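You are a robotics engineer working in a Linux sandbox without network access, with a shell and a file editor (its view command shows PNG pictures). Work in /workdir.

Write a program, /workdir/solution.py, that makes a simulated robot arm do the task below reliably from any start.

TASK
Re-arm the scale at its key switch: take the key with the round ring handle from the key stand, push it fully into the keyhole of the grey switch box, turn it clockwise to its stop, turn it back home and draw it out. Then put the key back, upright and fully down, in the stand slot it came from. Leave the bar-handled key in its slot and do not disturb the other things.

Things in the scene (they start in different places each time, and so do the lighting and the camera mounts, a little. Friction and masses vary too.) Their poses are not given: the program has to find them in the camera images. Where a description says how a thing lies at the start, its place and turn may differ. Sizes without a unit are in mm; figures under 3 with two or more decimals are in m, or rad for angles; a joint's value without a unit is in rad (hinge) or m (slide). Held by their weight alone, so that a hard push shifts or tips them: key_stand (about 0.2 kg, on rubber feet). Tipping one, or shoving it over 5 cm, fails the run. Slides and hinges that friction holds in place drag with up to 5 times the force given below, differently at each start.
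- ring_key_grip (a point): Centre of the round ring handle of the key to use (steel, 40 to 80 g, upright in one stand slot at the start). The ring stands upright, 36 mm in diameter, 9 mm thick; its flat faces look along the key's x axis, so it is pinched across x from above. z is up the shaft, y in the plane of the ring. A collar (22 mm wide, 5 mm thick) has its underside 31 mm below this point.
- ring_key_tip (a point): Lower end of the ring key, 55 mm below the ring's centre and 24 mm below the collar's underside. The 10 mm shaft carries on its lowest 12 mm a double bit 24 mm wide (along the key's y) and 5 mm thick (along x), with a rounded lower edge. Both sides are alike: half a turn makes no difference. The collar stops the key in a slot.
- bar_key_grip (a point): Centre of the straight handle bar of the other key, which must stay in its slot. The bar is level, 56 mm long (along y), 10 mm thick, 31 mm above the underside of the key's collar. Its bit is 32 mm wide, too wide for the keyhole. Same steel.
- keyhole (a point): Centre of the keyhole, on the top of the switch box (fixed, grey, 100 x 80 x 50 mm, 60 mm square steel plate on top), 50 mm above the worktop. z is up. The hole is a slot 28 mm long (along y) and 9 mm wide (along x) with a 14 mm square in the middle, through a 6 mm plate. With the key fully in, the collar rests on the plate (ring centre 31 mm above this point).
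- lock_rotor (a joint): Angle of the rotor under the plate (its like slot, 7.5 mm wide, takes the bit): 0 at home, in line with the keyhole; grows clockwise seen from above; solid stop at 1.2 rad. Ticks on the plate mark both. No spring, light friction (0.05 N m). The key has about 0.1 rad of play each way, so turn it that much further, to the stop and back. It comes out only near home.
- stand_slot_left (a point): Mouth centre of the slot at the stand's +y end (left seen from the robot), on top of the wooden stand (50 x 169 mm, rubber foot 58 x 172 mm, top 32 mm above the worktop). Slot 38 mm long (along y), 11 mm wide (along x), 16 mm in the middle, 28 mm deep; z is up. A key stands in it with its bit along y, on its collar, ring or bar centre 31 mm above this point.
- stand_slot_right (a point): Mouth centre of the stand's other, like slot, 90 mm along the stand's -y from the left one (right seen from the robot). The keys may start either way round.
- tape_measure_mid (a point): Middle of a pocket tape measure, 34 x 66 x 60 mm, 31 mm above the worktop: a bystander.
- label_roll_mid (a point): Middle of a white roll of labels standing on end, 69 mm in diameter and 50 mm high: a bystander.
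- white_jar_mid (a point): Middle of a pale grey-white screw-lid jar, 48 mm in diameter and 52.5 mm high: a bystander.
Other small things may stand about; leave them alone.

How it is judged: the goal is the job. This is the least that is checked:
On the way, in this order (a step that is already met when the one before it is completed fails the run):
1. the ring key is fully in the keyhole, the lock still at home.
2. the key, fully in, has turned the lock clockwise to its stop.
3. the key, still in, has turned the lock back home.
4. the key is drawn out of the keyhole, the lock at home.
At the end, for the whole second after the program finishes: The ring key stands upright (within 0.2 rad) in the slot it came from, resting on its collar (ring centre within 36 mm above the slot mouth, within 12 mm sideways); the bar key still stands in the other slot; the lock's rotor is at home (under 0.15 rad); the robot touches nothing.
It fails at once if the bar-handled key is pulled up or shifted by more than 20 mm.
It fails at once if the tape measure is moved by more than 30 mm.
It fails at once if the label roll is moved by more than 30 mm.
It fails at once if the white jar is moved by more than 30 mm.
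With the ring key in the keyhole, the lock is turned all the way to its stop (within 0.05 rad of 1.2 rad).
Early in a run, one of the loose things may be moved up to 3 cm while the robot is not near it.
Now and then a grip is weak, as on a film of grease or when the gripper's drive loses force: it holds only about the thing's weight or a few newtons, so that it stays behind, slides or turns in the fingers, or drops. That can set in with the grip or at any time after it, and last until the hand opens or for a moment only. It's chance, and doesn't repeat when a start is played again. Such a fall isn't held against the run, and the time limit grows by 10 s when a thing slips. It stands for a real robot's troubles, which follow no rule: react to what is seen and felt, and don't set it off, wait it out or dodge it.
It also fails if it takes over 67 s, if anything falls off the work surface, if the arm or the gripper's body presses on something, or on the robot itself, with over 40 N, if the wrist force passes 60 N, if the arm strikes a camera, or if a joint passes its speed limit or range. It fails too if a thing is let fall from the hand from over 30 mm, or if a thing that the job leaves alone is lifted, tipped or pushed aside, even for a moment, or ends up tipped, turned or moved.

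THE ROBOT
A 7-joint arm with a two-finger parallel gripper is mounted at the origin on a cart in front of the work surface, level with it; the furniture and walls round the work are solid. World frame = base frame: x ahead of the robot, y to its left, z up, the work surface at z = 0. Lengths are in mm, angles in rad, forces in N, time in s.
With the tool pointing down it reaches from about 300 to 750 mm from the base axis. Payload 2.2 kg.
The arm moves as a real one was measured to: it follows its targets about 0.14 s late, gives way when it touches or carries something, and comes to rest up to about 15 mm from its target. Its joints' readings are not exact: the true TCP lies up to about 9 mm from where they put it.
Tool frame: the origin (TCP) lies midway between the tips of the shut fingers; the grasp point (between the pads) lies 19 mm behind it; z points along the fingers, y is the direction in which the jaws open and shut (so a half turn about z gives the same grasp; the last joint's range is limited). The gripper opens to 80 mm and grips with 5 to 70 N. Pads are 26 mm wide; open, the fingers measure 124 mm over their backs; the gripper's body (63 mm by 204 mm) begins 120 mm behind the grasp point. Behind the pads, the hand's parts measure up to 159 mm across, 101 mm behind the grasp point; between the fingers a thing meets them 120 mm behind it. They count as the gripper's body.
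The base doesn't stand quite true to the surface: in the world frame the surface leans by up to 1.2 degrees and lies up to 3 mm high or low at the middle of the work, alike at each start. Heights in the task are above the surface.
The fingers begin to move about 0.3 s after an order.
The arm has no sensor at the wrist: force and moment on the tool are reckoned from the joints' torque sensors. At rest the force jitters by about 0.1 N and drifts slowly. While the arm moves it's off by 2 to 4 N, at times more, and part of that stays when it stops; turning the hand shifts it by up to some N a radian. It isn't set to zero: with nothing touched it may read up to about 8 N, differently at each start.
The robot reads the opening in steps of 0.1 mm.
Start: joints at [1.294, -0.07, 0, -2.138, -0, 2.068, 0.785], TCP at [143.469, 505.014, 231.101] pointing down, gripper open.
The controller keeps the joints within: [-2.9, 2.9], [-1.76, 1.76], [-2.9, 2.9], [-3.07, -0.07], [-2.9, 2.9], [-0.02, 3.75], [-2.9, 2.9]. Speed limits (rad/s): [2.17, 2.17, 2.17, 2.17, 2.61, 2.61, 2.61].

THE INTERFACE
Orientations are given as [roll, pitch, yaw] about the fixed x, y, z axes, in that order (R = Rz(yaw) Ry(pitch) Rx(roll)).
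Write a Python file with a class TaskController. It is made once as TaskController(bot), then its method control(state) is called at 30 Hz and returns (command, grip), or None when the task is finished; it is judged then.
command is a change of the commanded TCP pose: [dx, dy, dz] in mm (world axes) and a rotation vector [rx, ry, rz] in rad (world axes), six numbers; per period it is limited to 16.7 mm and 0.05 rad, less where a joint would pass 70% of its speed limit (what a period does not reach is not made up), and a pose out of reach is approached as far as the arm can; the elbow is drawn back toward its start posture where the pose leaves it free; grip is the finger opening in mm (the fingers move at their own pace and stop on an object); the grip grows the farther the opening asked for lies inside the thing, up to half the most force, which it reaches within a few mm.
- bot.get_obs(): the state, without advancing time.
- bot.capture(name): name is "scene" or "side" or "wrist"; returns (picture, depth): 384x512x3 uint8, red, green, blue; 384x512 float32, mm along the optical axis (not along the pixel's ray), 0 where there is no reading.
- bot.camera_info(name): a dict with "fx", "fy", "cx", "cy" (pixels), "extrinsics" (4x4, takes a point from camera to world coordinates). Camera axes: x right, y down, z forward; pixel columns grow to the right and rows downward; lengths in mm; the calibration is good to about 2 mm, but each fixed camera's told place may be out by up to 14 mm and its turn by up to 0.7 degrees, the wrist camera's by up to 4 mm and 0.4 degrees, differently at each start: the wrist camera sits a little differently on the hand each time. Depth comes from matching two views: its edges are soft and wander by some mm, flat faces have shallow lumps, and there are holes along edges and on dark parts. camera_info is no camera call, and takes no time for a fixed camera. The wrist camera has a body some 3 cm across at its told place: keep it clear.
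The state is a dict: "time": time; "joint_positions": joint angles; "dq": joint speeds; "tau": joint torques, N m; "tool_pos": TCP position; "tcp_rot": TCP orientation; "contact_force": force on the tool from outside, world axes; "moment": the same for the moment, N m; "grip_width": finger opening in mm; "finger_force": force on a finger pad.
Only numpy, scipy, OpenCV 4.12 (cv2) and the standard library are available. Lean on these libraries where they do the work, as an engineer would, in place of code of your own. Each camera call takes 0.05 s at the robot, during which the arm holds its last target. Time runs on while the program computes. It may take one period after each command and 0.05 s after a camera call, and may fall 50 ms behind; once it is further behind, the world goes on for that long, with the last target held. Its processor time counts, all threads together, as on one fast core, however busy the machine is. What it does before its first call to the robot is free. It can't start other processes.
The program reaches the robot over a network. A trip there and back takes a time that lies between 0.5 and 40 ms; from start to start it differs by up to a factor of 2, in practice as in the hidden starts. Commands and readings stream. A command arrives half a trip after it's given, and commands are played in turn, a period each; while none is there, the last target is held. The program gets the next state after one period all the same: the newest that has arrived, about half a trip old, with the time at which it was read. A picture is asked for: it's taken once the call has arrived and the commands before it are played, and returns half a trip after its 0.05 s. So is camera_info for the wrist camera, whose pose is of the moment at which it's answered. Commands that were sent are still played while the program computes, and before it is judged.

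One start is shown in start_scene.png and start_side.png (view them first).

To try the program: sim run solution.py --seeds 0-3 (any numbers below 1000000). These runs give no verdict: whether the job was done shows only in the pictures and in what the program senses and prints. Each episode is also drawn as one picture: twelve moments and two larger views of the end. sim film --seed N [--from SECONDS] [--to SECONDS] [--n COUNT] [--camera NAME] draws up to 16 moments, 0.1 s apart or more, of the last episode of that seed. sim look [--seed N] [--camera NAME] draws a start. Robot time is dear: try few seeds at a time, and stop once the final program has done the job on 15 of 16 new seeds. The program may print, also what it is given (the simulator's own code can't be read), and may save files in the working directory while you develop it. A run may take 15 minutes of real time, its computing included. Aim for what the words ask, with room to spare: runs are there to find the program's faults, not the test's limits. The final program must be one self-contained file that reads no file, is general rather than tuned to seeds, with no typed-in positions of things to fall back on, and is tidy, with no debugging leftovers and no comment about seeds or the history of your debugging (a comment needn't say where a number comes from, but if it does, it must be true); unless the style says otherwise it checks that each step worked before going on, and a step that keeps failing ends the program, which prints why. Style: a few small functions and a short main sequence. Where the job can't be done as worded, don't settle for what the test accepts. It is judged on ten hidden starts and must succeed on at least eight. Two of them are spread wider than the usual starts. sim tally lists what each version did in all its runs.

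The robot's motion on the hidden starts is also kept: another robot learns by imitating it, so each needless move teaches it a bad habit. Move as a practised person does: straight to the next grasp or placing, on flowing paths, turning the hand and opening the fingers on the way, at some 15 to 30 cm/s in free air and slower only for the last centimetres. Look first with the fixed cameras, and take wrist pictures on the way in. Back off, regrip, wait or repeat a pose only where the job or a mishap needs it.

View /workdir/start_scene.png

View /workdir/start_side.png

```bash
cd /workdir; ls -la; sim --help; sim run --help; sim film --help; sim look --help; nproc; python3 -c "import numpy,scipy,cv2,sys;print(sys.version,numpy.__version__,scipy.__version__)"; python3 -c "import matplotlib"
```

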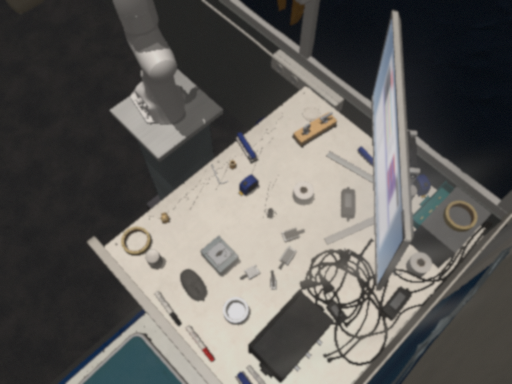

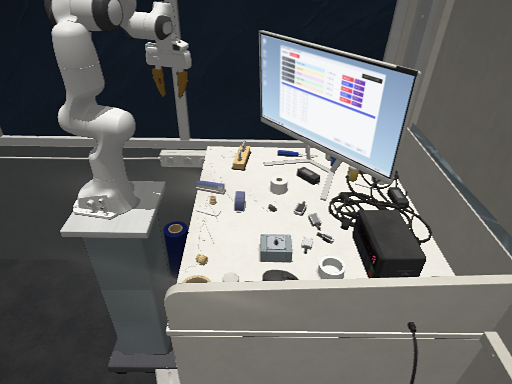

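```text
total 508
drwxr-xr-x  3 agent agent   4096 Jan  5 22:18 .
drwxr-xr-x 23 root  root    4096 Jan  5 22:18 ..
drwxr-xr-x  2 agent agent   4096 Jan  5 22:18 pics
-rw-r--r--  1 agent agent 259834 Jan  1  1970 start_scene.png
-rw-r--r--  1 agent agent 244531 Jan  1  1970 start_side.png
usage: sim [-h] {run,look,film,tally} ...

positional arguments:
  {run,look,film,tally}

options:
  -h, --help            show this help message and exit
usage: sim run [-h] [--seeds SEEDS] [--film] program

positional arguments:
  program

options:
  -h, --help     show this help message and exit
  --seeds SEEDS
  --film
usage: sim film [-h] [--seed SEED] [--from START] [--to STOP] [--n N]
                [--camera CAMERA]

options:
  -h, --help       show this help message and exit
  --seed SEED
  --from START
  --to STOP
  --n N
  --camera CAMERA
usage: sim look [-h] [--seed SEED] [--camera CAMERA]

options:
  -h, --help       show this help message and exit
  --seed SEED
  --camera CAMERA
4
3.13.15 (main, Aug  5 2026, 12:25:43) [GCC 15.3.0] 2.3.5 1.16.1
Traceback (most recent call last):
  File "<string>", line 1, in <module>
    import matplotlib
ModuleNotFoundError: No module named 'matplotlib'
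```

```bash
cd /workdir; mkdir -p d; cat > grab.py <<'E'
import numpy as np, pickle, glob
class TaskController:
    def __init__(s,bot):
        d={}
        for n in ("scene","side","wrist"):
            d[n]=(*bot.capture(n),bot.camera_info(n))
        d['obs']=bot.get_obs()
        i=len(glob.glob('/workdir/d/start*.pkl'))
        pickle.dump(d,open(f'/workdir/d/start{i}.pkl','wb'))
        np.set_printoptions(precision=3,suppress=True)
        print(i,d['obs']); 
        for n in ("scene","side","wrist"): print(n,d[n][2])
    def control(s,st): return None
E
time sim run grab.py --seeds 0; ls d pics
```

```text
seed 0: ran (1.57 s)
  peaks (forces smoothed over 0.04 s; joint_speed as a share of its limit): {'wrist_N': 0.02, 'joint_speed': 0.0}
  printed:
    0 {'time': 0.2583, 'joint_positions': array([ 1.294, -0.069, -0.001, -2.138,  0.   ,  2.068,  0.785]), 'dq': array([-0.002,  0.   , -0.002, -0.   ,  0.   , -0.   ,  0.002]), 'tau': array([  1.341, -28.41 ,   1.415,  22.94 ,   0.911,   2.216,  -0.057]), 'tool_pos': array([144.109, 505.018, 231.002]), 'tcp_rot': array([-3.142,  0.   ,  1.293]), 'contact_force': array([ 1.548,  0.941, -1.543]), 'moment': array([ 0.121, -0.338, -0.08 ]), 'finger_force': 0.0, 'grip_width': 80.497}
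    scene {'fx': 486.6598508582688, 'fy': 486.6598508582688, 'cx': 256.4066837834771, 'cy': 186.44829074351858, 'extrinsics': array([[   0.73 ,    0.604,   -0.32 , 1024.681],
           [   0.684,   -0.65 ,    0.332, -545.296],
           [  -0.007,   -0.461,   -0.887, 1525.036],
           [   0.   ,    0.   ,    0.   ,    1.   ]])}
    side {'fx': 354.89599229672234, 'fy': 354.89599229672234, 'cx': 254.80026978498998, 'cy': 192.53590863475642, 'extrinsics': array([[    0.999,    -0.037,     0.036,   471.483],
           [   -0.051,    -0.585,     0.809, -1067.747],
           [   -0.009,    -0.81 ,    -0.587,   839.895],
           [    0.   ,     0.   ,     0.   ,     1.   ]])}
    wrist {'fx': 363.64258586788077, 'fy': 363.64258586788077, 'cx': 259.8202091033776, 'cy': 198.48127244428068, 'extrinsics': array([[  0.961,  -0.267,  -0.066, 156.483],
           [ -0.275,  -0.933,  -0.231, 574.84 ],
           [  0.001,   0.241,  -0.971, 415.548],
           [  0.   ,   0.   ,   0.   ,   1.   ]])}
1 run
d:
start0.pkl

pics:

real	0m5.507s
user	0m0.024s
sys	0m0.004s
```

```bash
cd /workdir; for s in 1 2 3 4 5 6 7 8 9 10 11; do sim run grab.py --seeds $s | head -1; done; cat > v.py <<'E'
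import pickle,numpy as np,cv2
def load(i): return pickle.load(open(f'd/start{i}.pkl','rb'))
if __name__=='__main__':
  for n in ('scene','side','wrist'):
    ims=[load(i)[n][0][...,::-1] for i in range(12)]
    cv2.imwrite(f'd/{n}.png',np.vstack([np.hstack(ims[k:k+4]) for k in (0,4,8)]))
E
python3 v.py; ls pics
```

View /workdir/d/scene.png

View /workdir/d/side.png

View /workdir/d/wrist.png

```text
seed 1: ran (1.61 s)
seed 2: ran (1.61 s)
seed 3: ran (1.59 s)
seed 4: ran (1.61 s)
seed 5: ran (1.59 s)
seed 6: ran (1.61 s)
seed 7: ran (1.61 s)
seed 8: ran (1.57 s)
seed 9: ran (1.56 s)
seed 10: ran (1.58 s)
seed 11: ran (1.6 s)
```

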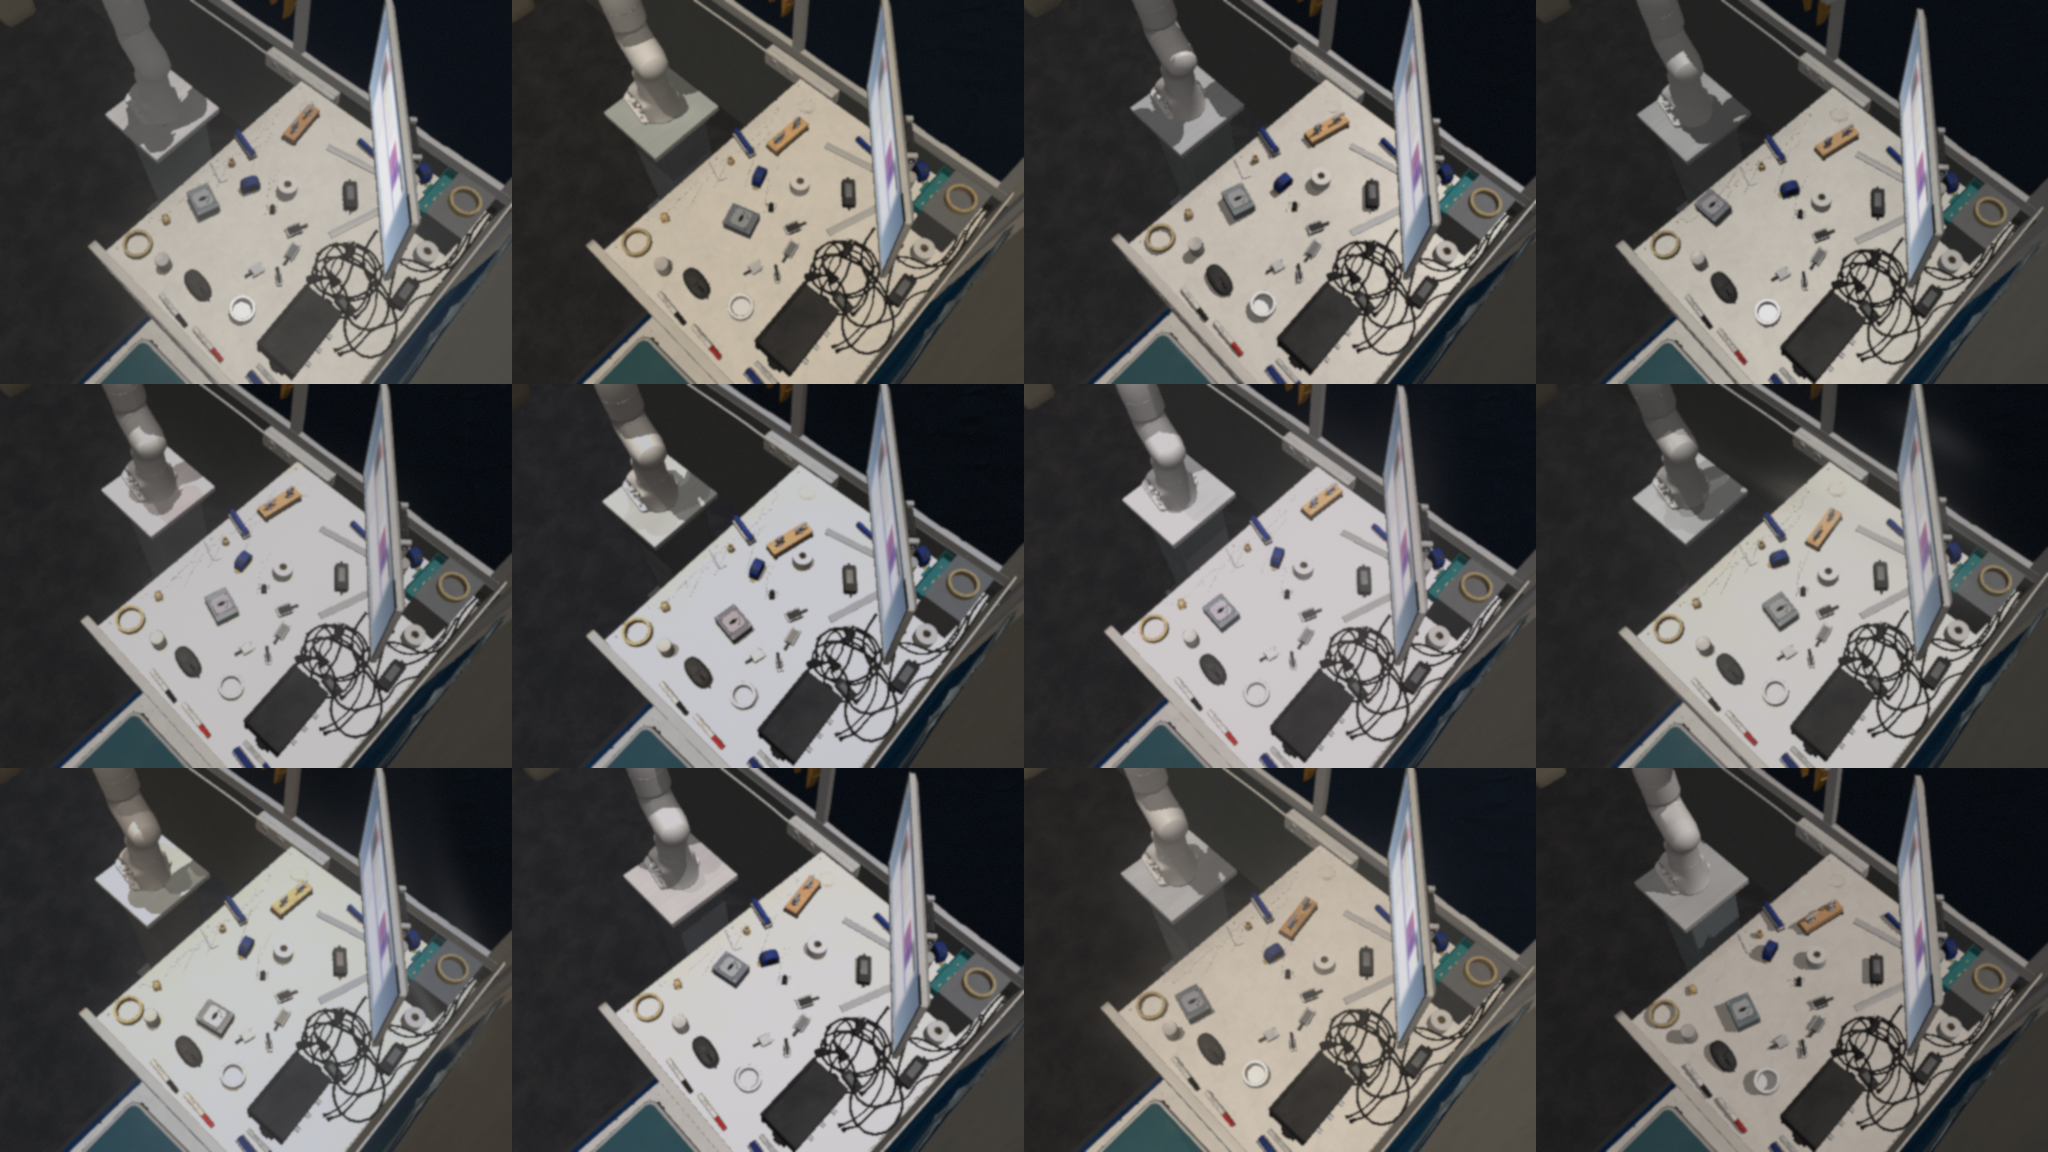

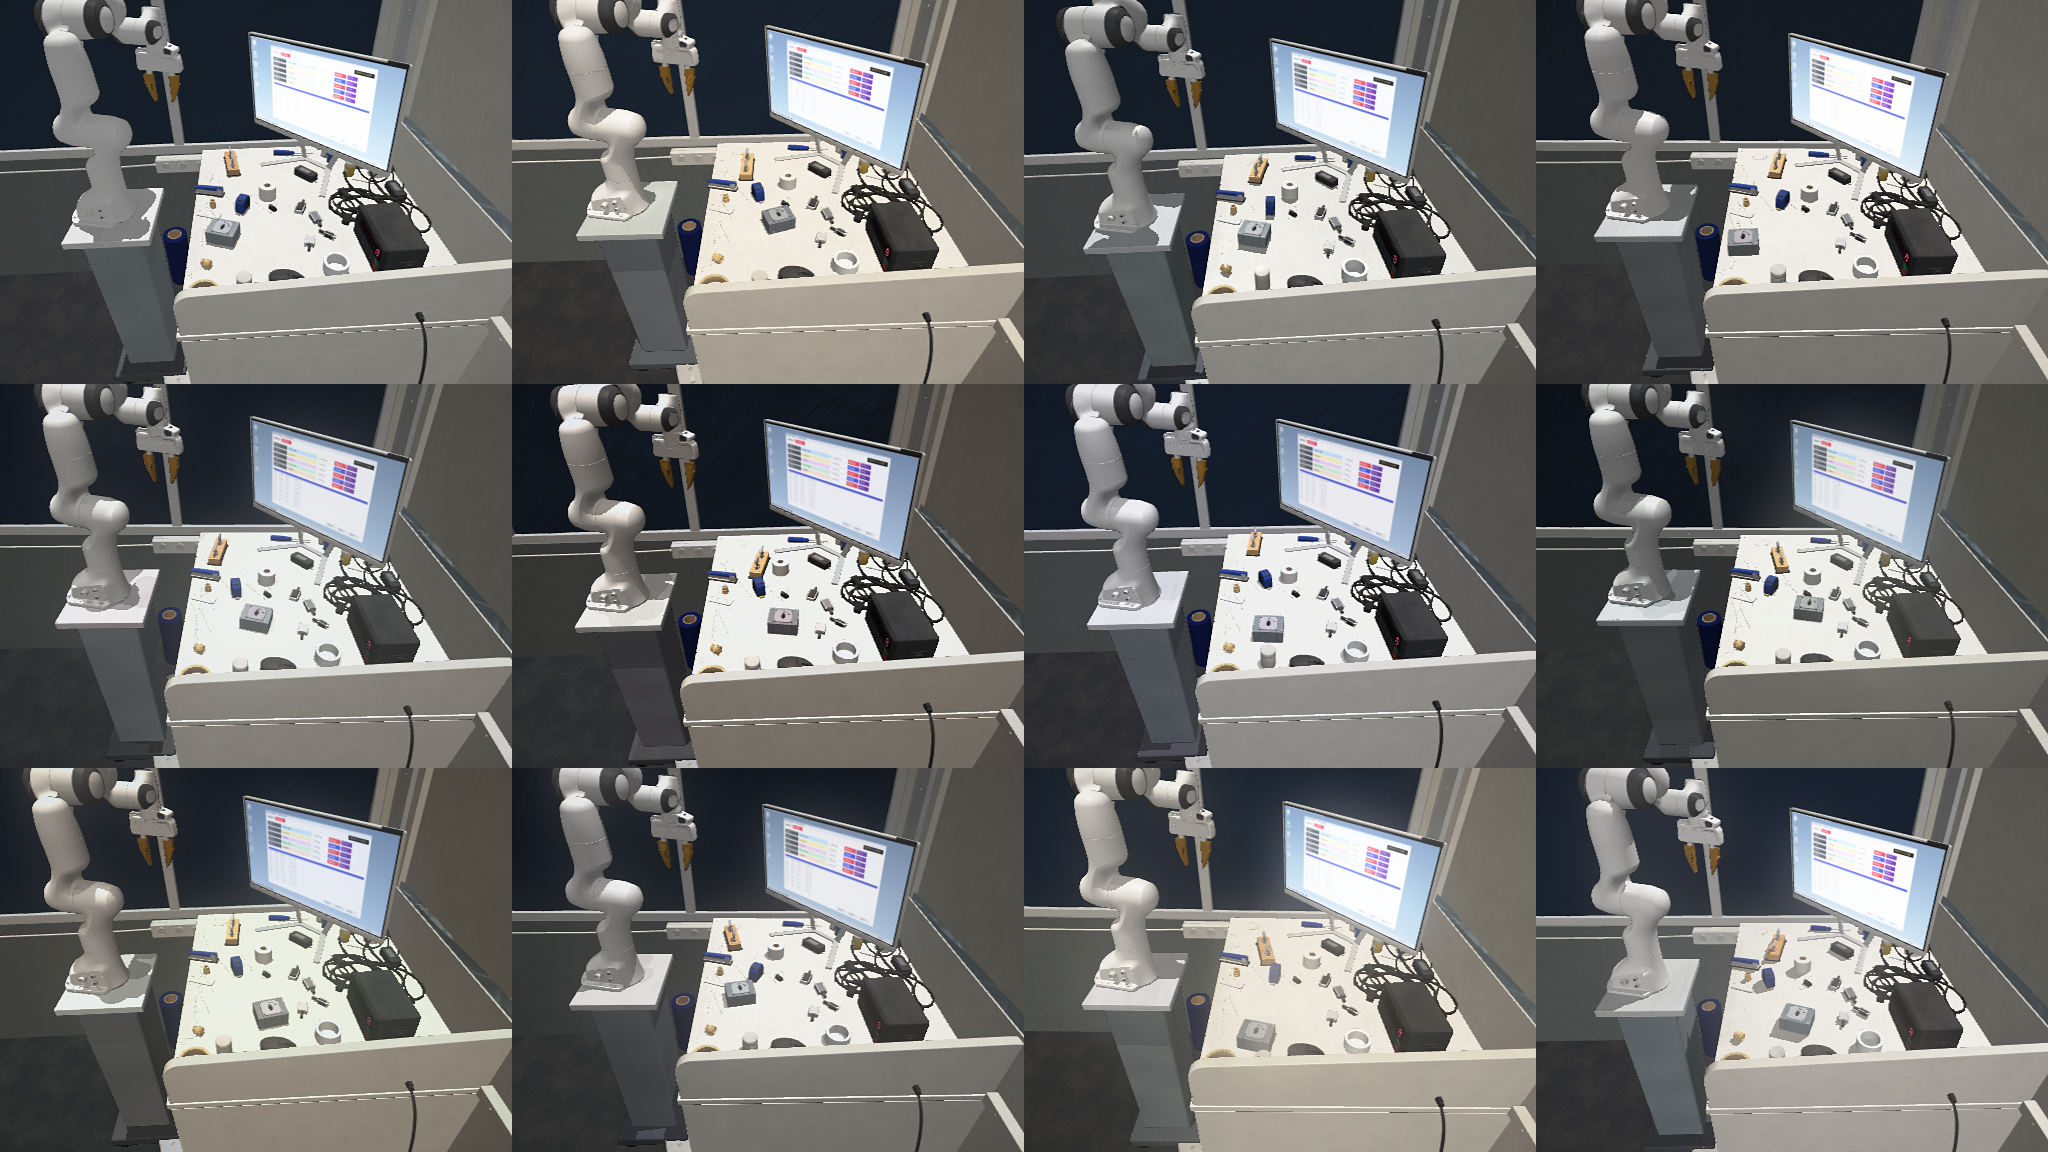

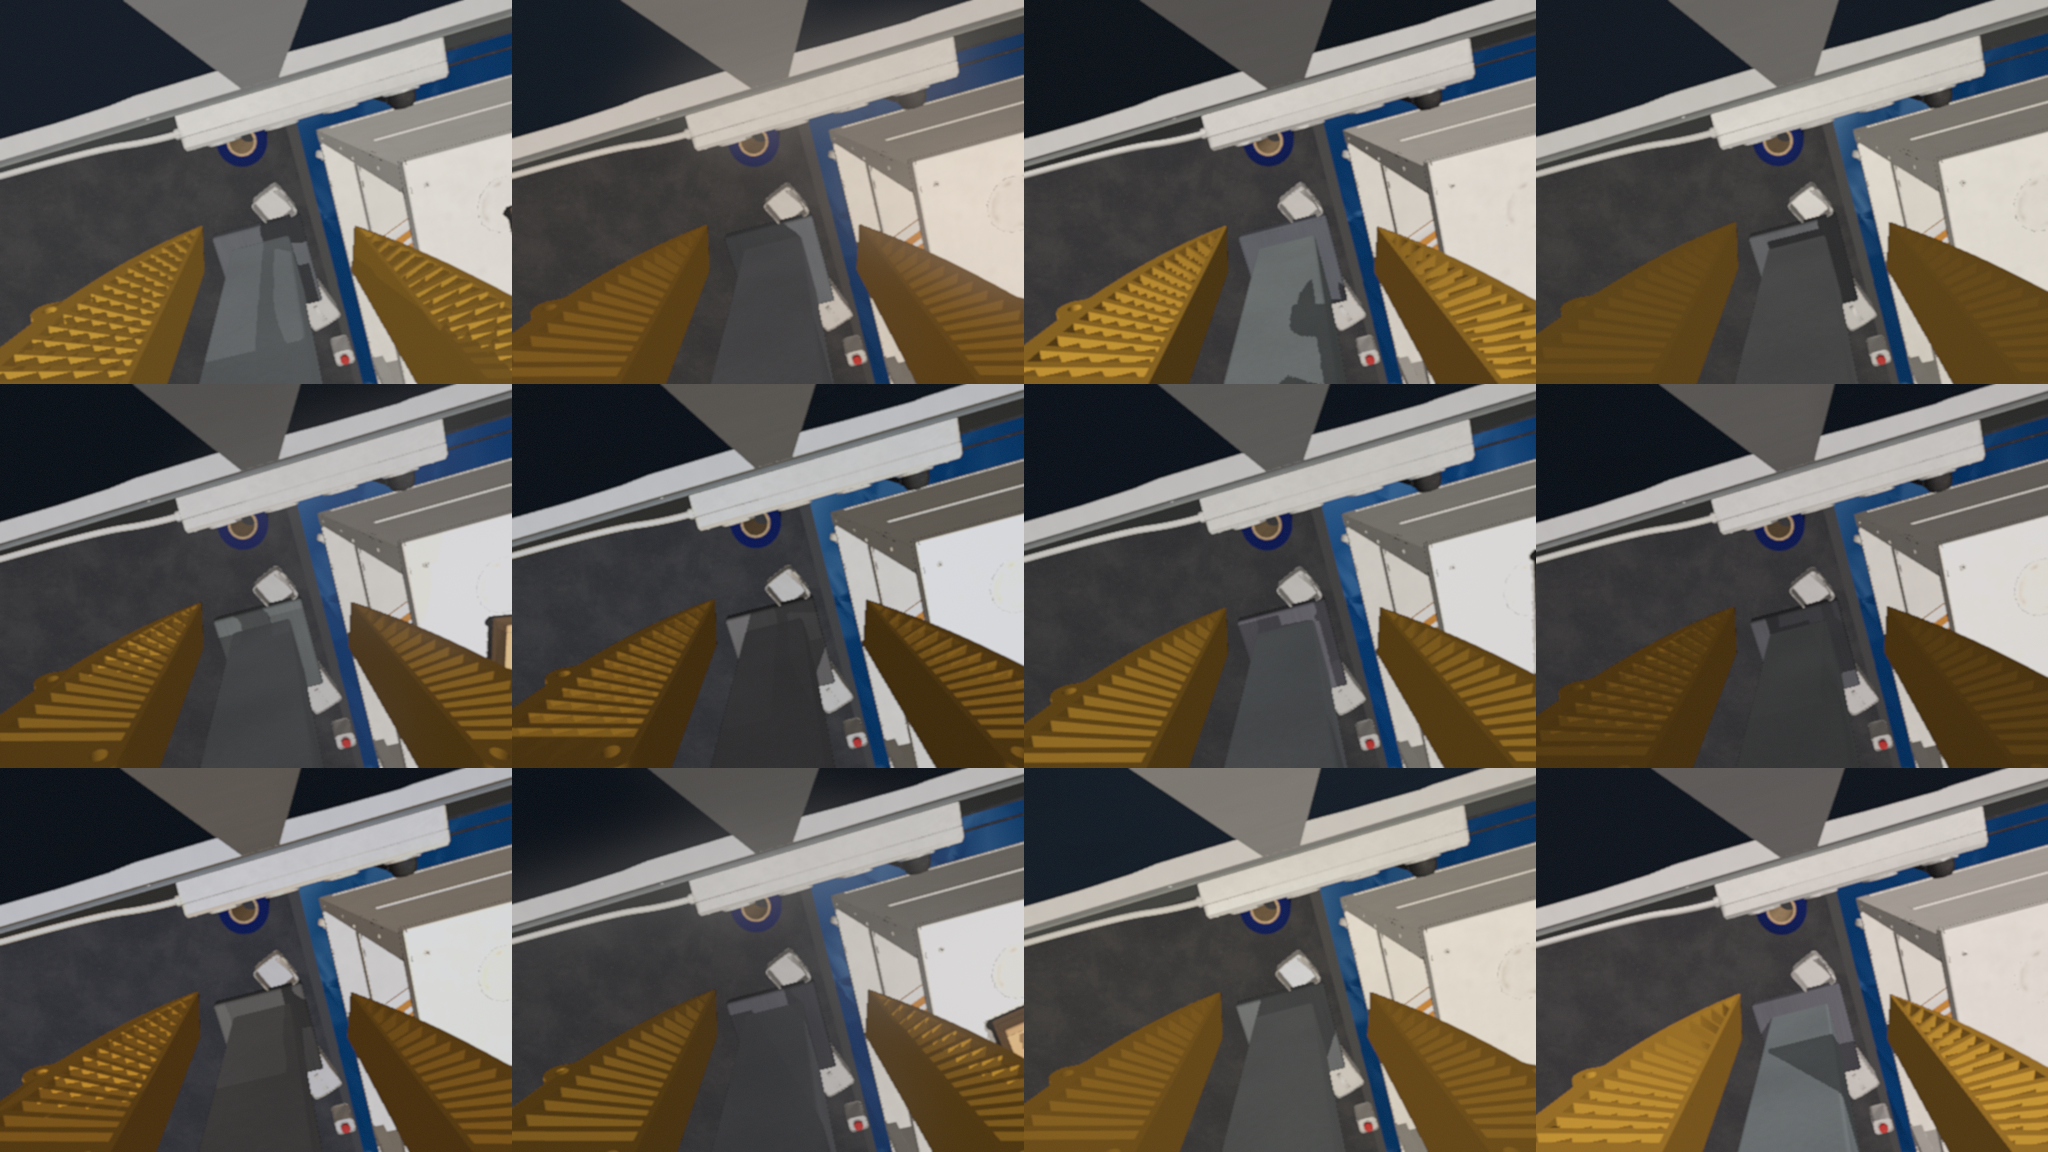

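```bash
cd /workdir; cat > hm.py <<'E'
from v import *
def cloud(dep,info):
    v,u=np.mgrid[:384,:512]
    P=np.stack([(u-info['cx'])/info['fx']*dep,(v-info['cy'])/info['fy']*dep,dep],-1)
    E=info['extrinsics'];return P@E[:3,:3].T+E[:3,3]
rows=[]
for i in (0,5,8):
    d=load(i);r=[]
    for n in ('scene','side'):
        im,dep,info=d[n];P=cloud(dep,info)
        m=(dep>0)&(P[...,0]>280)&(P[...,0]<750)&(abs(P[...,1])<500)&(abs(P[...,2])<30)
        Q=P[m];
        for k in range(5):
            A=np.c_[Q[:,:2],np.ones(len(Q))];c=np.linalg.lstsq(A,Q[:,2],rcond=None)[0];e=Q[:,2]-A@c;Q=Q[abs(e)<2.2*e.std()]
        print(i,n,c,c@[450,0,1],e.std())
        h=P[...,2]-P[...,0]*c[0]-P[...,1]*c[1]-c[2]
        col=cv2.applyColorMap(np.clip((h+10)*2.5,0,255).astype('u1'),cv2.COLORMAP_TURBO);col[dep==0]=0
        sl=np.s_[80:300,140:360] if n=='scene' else np.s_[100:320,150:370]
        r+=[cv2.resize(x[sl],None,fx=2.3,fy=2.3,interpolation=0) for x in (im[...,::-1],col)]
    rows.append(np.hstack(r))
cv2.imwrite('d/o.png',np.vstack(rows))
from scipy.spatial.transform import Rotation as R
np.set_printoptions(precision=3,suppress=True)
for i in range(12):
    d=load(i);o=d['obs'];T=np.eye(4);T[:3,:3]=R.from_euler('xyz',o['tcp_rot']).as_matrix();T[:3,3]=o['tool_pos']
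    X=np.linalg.inv(T)@d['wrist'][2]['extrinsics'];print(X[:3,3],R.from_matrix(X[:3,:3]).as_euler('xyz'),[round(d['wrist'][2][k],1) for k in('fx','cx','cy')])
E
python3 hm.py
```

View /workdir/d/o.png

```text
0 scene [ 3.54137748e-03 -4.22545832e-05  2.07308199e+01] 22.32443973655107 4.04905018672538
0 side [ 6.28773583e-03 -4.68842929e-03 -6.16551681e+00] -3.336035686120484 3.2630697328292775
5 scene [ 0.01752897 -0.01671261 -4.03127727] 3.856760960155639 4.957316911122968
5 side [ 0.02054428 -0.00592998 -4.21574797] 5.0291792893565015 3.157721718014453
8 scene [ 2.74773081e-02 -1.86043214e-02 -2.22819532e+01] -9.91716456348262 5.048589488216872
8 side [ 0.01364099 -0.01646863 -6.77510746] -0.6366638186179117 3.283135945060712
[  70.515   -7.277 -184.554] [-0.243  0.001  1.572] [363.6, 259.8, 198.5]
[  70.516   -7.282 -184.539] [-0.243  0.001  1.572] [363.6, 259.8, 198.5]
[  70.521   -7.282 -184.541] [-0.243  0.001  1.572] [363.6, 259.8, 198.5]
[  70.519   -7.288 -184.548] [-0.243  0.001  1.572] [363.6, 259.8, 198.5]
[  70.512   -7.283 -184.537] [-0.243  0.001  1.572] [363.6, 259.8, 198.5]
[  70.522   -7.286 -184.547] [-0.243  0.001  1.572] [363.6, 259.8, 198.5]
[  70.516   -7.288 -184.546] [-0.243  0.001  1.572] [363.6, 259.8, 198.5]
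[  70.517   -7.292 -184.539] [-0.243  0.001  1.572] [363.6, 259.8, 198.5]
[  70.521   -7.282 -184.528] [-0.243  0.001  1.572] [363.6, 259.8, 198.5]
[  70.517   -7.282 -184.541] [-0.243  0.001  1.572] [363.6, 259.8, 198.5]
[  70.516   -7.28  -184.551] [-0.243  0.001  1.572] [363.6, 259.8, 198.5]
[  70.517   -7.29  -184.534] [-0.243  0.001  1.572] [363.6, 259.8, 198.5]
```

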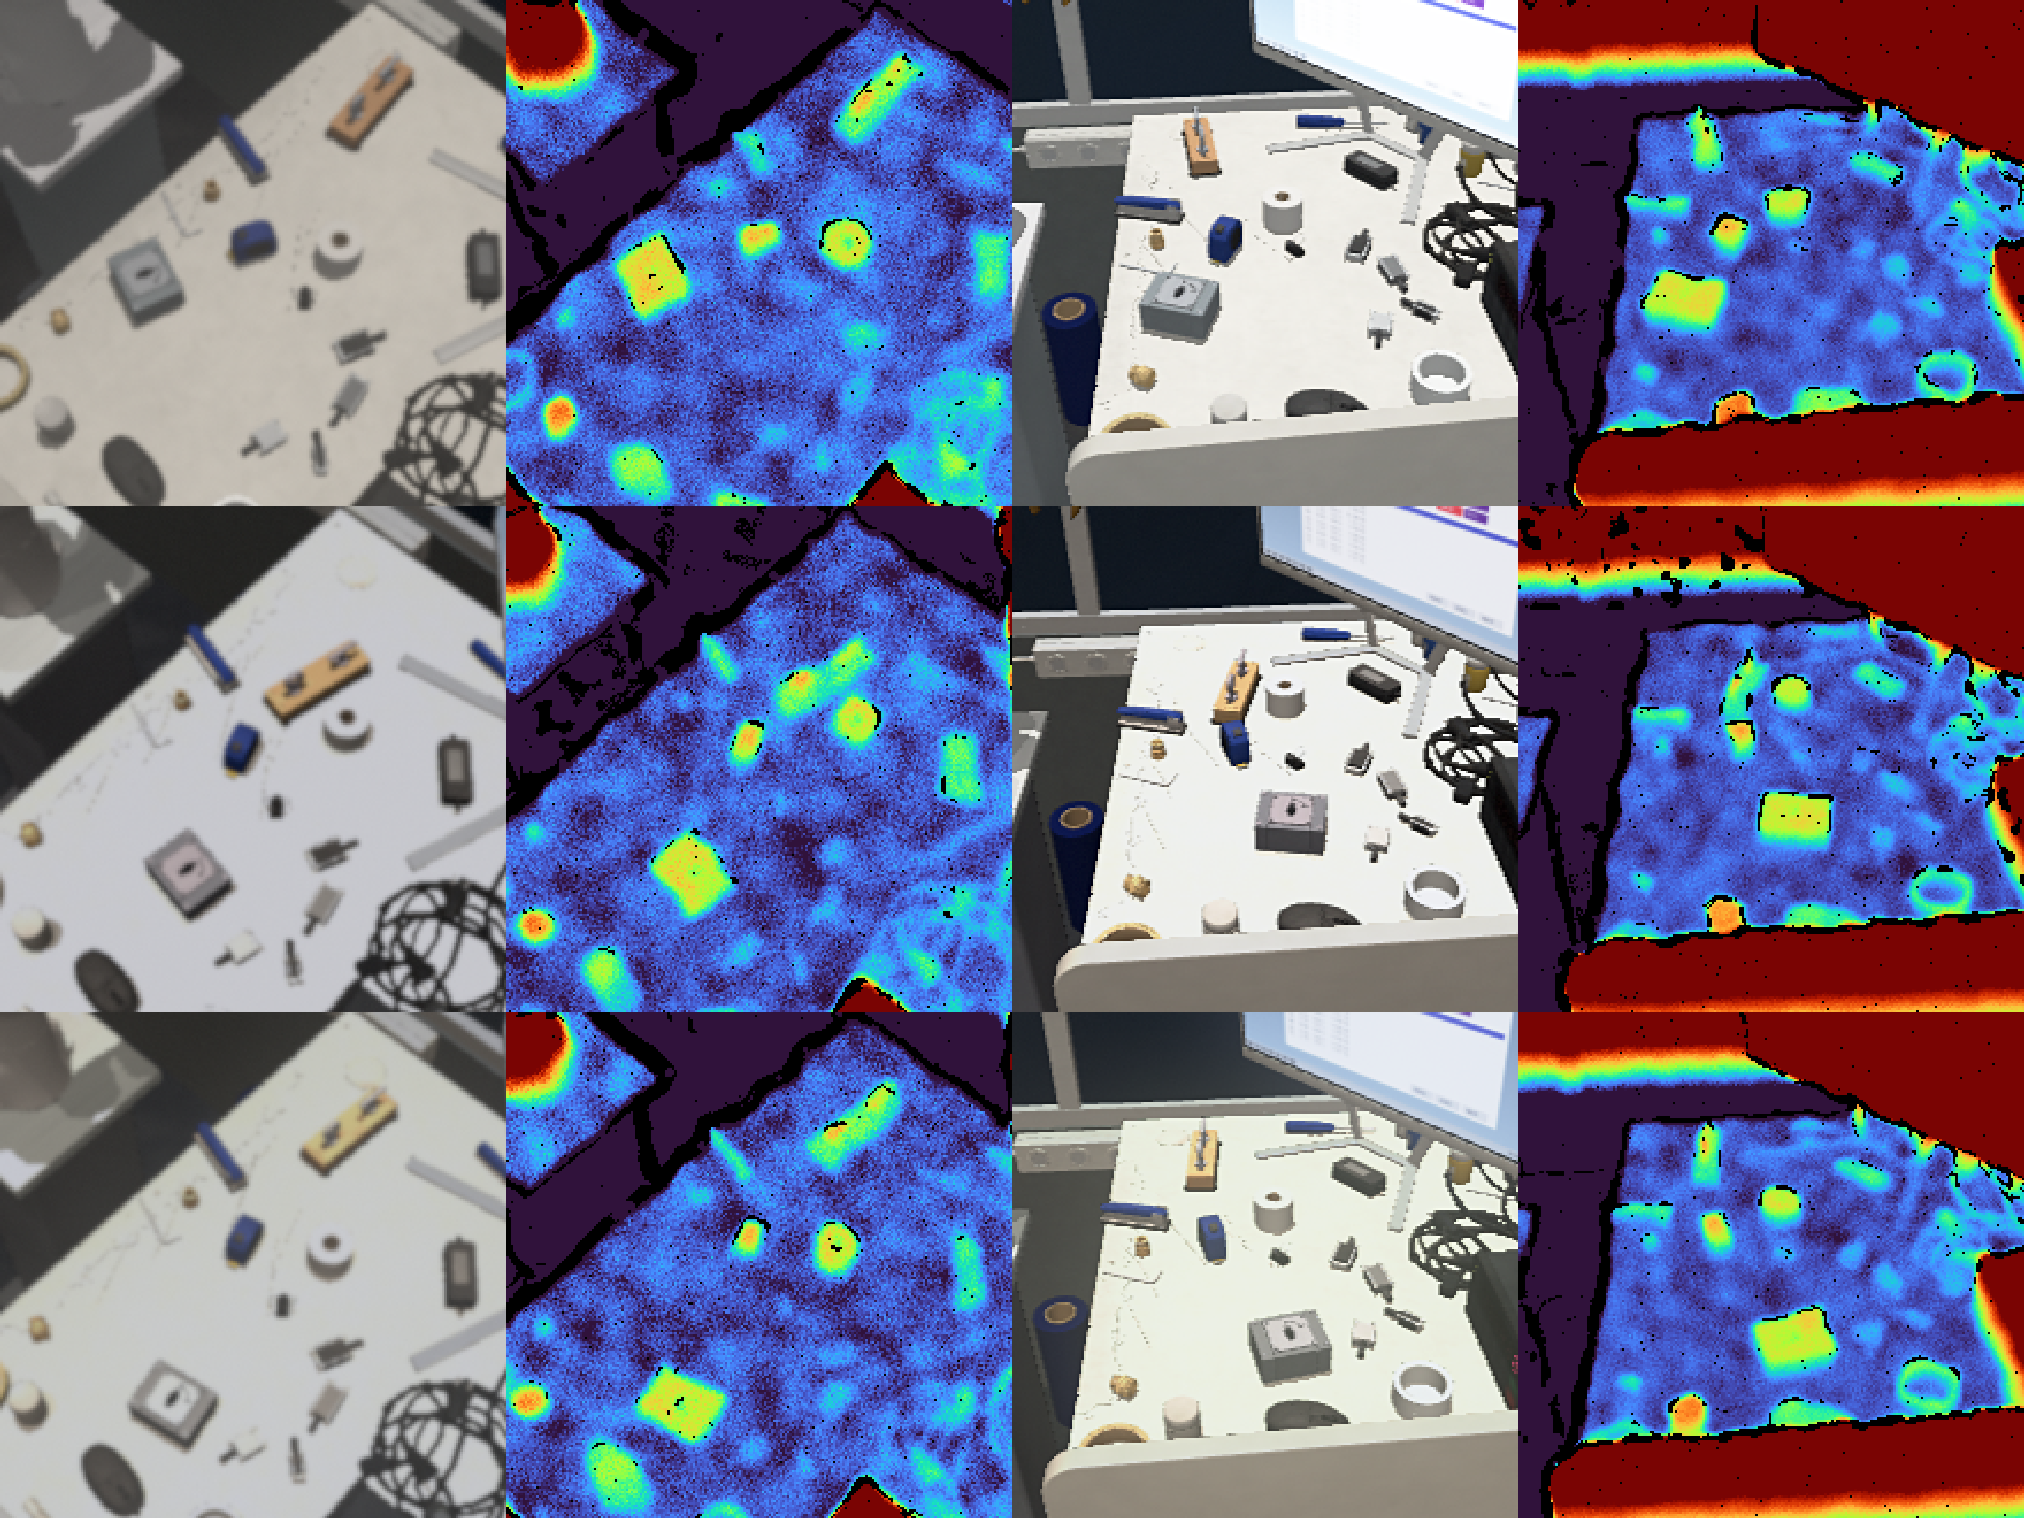

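```bash
cd /workdir; cat > coarse.py <<'E'
import numpy as np, cv2
def cloud(dep,info):
    v,u=np.mgrid[:384,:512]
    P=np.stack([(u-info['cx'])/info['fx']*dep,(v-info['cy'])/info['fy']*dep,dep],-1)
    E=info['extrinsics'];return P@E[:3,:3].T+E[:3,3]
def plane(Q):
    for k in range(5):
        A=np.c_[Q[:,:2],np.ones(len(Q))];c=np.linalg.lstsq(A,Q[:,2],rcond=None)[0];e=Q[:,2]-A@c;Q=Q[abs(e)<2.2*e.std()]
    return c
CELL=3.
GX,GY=np.meshgrid(np.arange(200,800,CELL),np.arange(-550,650,CELL))
def ortho(img,info,c,h):
    E=info['extrinsics'];P=(np.stack([GX,GY,c[0]*GX+c[1]*GY+c[2]+h],-1)-E[:3,3])@E[:3,:3]
    return cv2.remap(img,np.float32(P[...,0]/P[...,2]*info['fx']+info['cx']),np.float32(P[...,1]/P[...,2]*info['fy']+info['cy']),1)
def find_rect(m,sx,sy):
    best=(-9,)
    x,y=np.meshgrid(*[np.arange(-35,36)*CELL]*2)
    for a in np.arange(-1.5,1.6,.1):
        d=np.maximum(abs(x*np.cos(a)+y*np.sin(a))-sx/2,abs(y*np.cos(a)-x*np.sin(a))-sy/2)
        i,o=d<0,(d>0)&(d<15)
        _,s,_,(u,v)=cv2.minMaxLoc(cv2.filter2D(m,-1,np.float32(i/i.sum()-o/o.sum())))
        best=max(best,(s,GX[v,u],GY[v,u],a))
    return best
def survey(im,dep,info):
    P=cloud(dep,info)
    c=plane(P[(dep>0)&(P[...,0]>280)&(P[...,0]<750)&(abs(P[...,1])<500)&(abs(P[...,2])<50)][::5])
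    h=np.float32(P[...,2]-P[...,:2]@c[:2]-c[2])
    f=np.float32(im)+1
    warm=(f[...,0]-f[...,2])/(f[...,0]+f[...,2])
    warm-=np.median(warm[abs(h)<8])
    box=np.float32((abs(h-50)<20)&(abs(warm)<.2))
    wood=np.float32((warm>.1)&(h>12)&(h<90))
    return find_rect(ortho(wood,info,c,32),50,169),find_rect(ortho(box,info,c,50),100,80),c
if __name__=='__main__':
  from v import *
  import time
  np.set_printoptions(precision=2,suppress=True,linewidth=200)
  for i in range(12):
    d=load(i)
    for n in ('scene','side'):
        t=time.process_time();a,b,c=survey(*d[n]);print(i,n,np.array(a),np.array(b),round(time.process_time()-t,2))
  P=cloud(*d['side'][1:]).reshape(-1,3);P=P[(P[:,2]>120)&(P[:,0]>330)&(P[:,0]<900)]
  for y in range(-600,800,50):
      Q=P[abs(P[:,1]-y)<25]
      if len(Q)>5:print(y,np.percentile(Q[:,0],1),Q[:,2].min(),Q[:,2].max())
E
python3 coarse.py
```

```text
0 scene [  0.64 434.   305.     0.1 ] [   0.85  404.   -157.     -0.3 ] 0.35
0 side [  0.67 428.   278.     0.1 ] [   0.71  401.   -175.     -0.3 ] 0.21
1 scene [  0.64 455.   230.     0.  ] [   0.86  569.   -133.      0.3 ] 0.21
1 side [  0.66 446.   200.     0.  ] [   0.74  557.   -145.      0.4 ] 0.21
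2 scene [  0.71 467.   302.    -0.2 ] [   0.81  446.   -133.     -0.3 ] 0.21
2 side [  0.56 467.   263.    -0.2 ] [   0.8  455.  -154.    -0.3] 0.21
3 scene [  0.68 491.   269.    -0.2 ] [   0.84  377.   -223.      0.1 ] 0.21
3 side [  0.57 488.   251.    -0.2 ] [   0.7  386.  -226.    -1.5] 0.21
4 scene [  0.69 383.   254.    -0.2 ] [   0.83  533.   -175.     -0.3 ] 0.22
4 side [  0.54 383.   233.    -0.2 ] [   0.74  536.   -187.     -0.3 ] 0.21
5 scene [  0.7 503.  161.   -0.2] [   0.85  578.   -202.     -0.1 ] 0.21
5 side [  0.53 485.   152.    -0.2 ] [   0.82  563.   -196.     -0.2 ] 0.21
6 scene [  0.67 437.   341.    -0.1 ] [   0.84  497.   -229.     -0.1 ] 0.21
6 side [  0.65 434.   320.    -0.1 ] [   0.78  491.   -232.      0.  ] 0.21
7 scene [  0.67 479.   218.     0.2 ] [   0.9  581.  -121.    -0.2] 0.21
7 side [  0.54 476.   182.     0.2 ] [   0.71  581.   -139.      1.4 ] 0.21
8 scene [  0.66 488.   260.     0.  ] [   0.86  614.   -253.      0.2 ] 0.21
8 side [  0.6 461.  218.    0. ] [   0.81  584.   -271.      0.2 ] 0.21
9 scene [  0.63 395.   263.     0.3 ] [   0.76  443.   -115.      0.3 ] 0.21
9 side [  0.61 383.   251.     0.2 ] [   0.74  437.   -139.      0.1 ] 0.21
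10 scene [  0.64 482.   170.     0.2 ] [   0.84  461.   -301.     -0.3 ] 0.21
10 side [  0.6 467.  149.    0.2] [   0.71  446.   -307.     -0.3 ] 0.21
11 scene [  0.63 458.   200.    -0.2 ] [   0.8  530.  -247.    -0.4] 0.21
11 side [  0.52 464.   188.    -0.2 ] [   0.73  539.   -247.     -0.1 ] 0.21
-550 338.45749068088014 120.0144579935295 212.22504300112678
-500 337.01641037984746 129.85902167777704 210.3900160705491
-450 827.6769947176151 135.57084752822527 164.24597614640345
-400 871.6485490529556 120.46593805552777 140.9753792636361
-350 862.809537674284 120.203840434565 146.58601837613185
-300 862.021914602647 120.03323810127768 148.06367359372098
-250 858.73482894256 120.14938062169051 145.48324091901043
-200 855.9105540748246 120.44209378343282 143.81836545689862
-150 859.1532158462311 120.58403803533861 140.92683780055063
100 868.6183833837033 202.99224919831852 530.6605682400727
150 829.5635564028756 128.44254083059423 531.5577020266248
200 786.2857370435194 121.43370218413258 529.881779624587
250 742.8639795132696 122.54417033023003 526.5217213773924
300 695.1431852093754 120.44418529075256 529.4147585870123
350 648.456318263908 122.77204595930925 529.6560577805063
400 610.4125995109455 121.42881291109609 528.5740131863713
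450 565.038575166301 120.03902052056196 527.4492832293458
500 528.6795440057032 120.12142385062089 526.4604981071217
550 520.3566077842614 123.37796625312092 523.3068164943984
600 340.85815924247805 126.7504801136464 593.7784736372564
650 333.8762084189026 120.06052829005102 670.3196075469327
```

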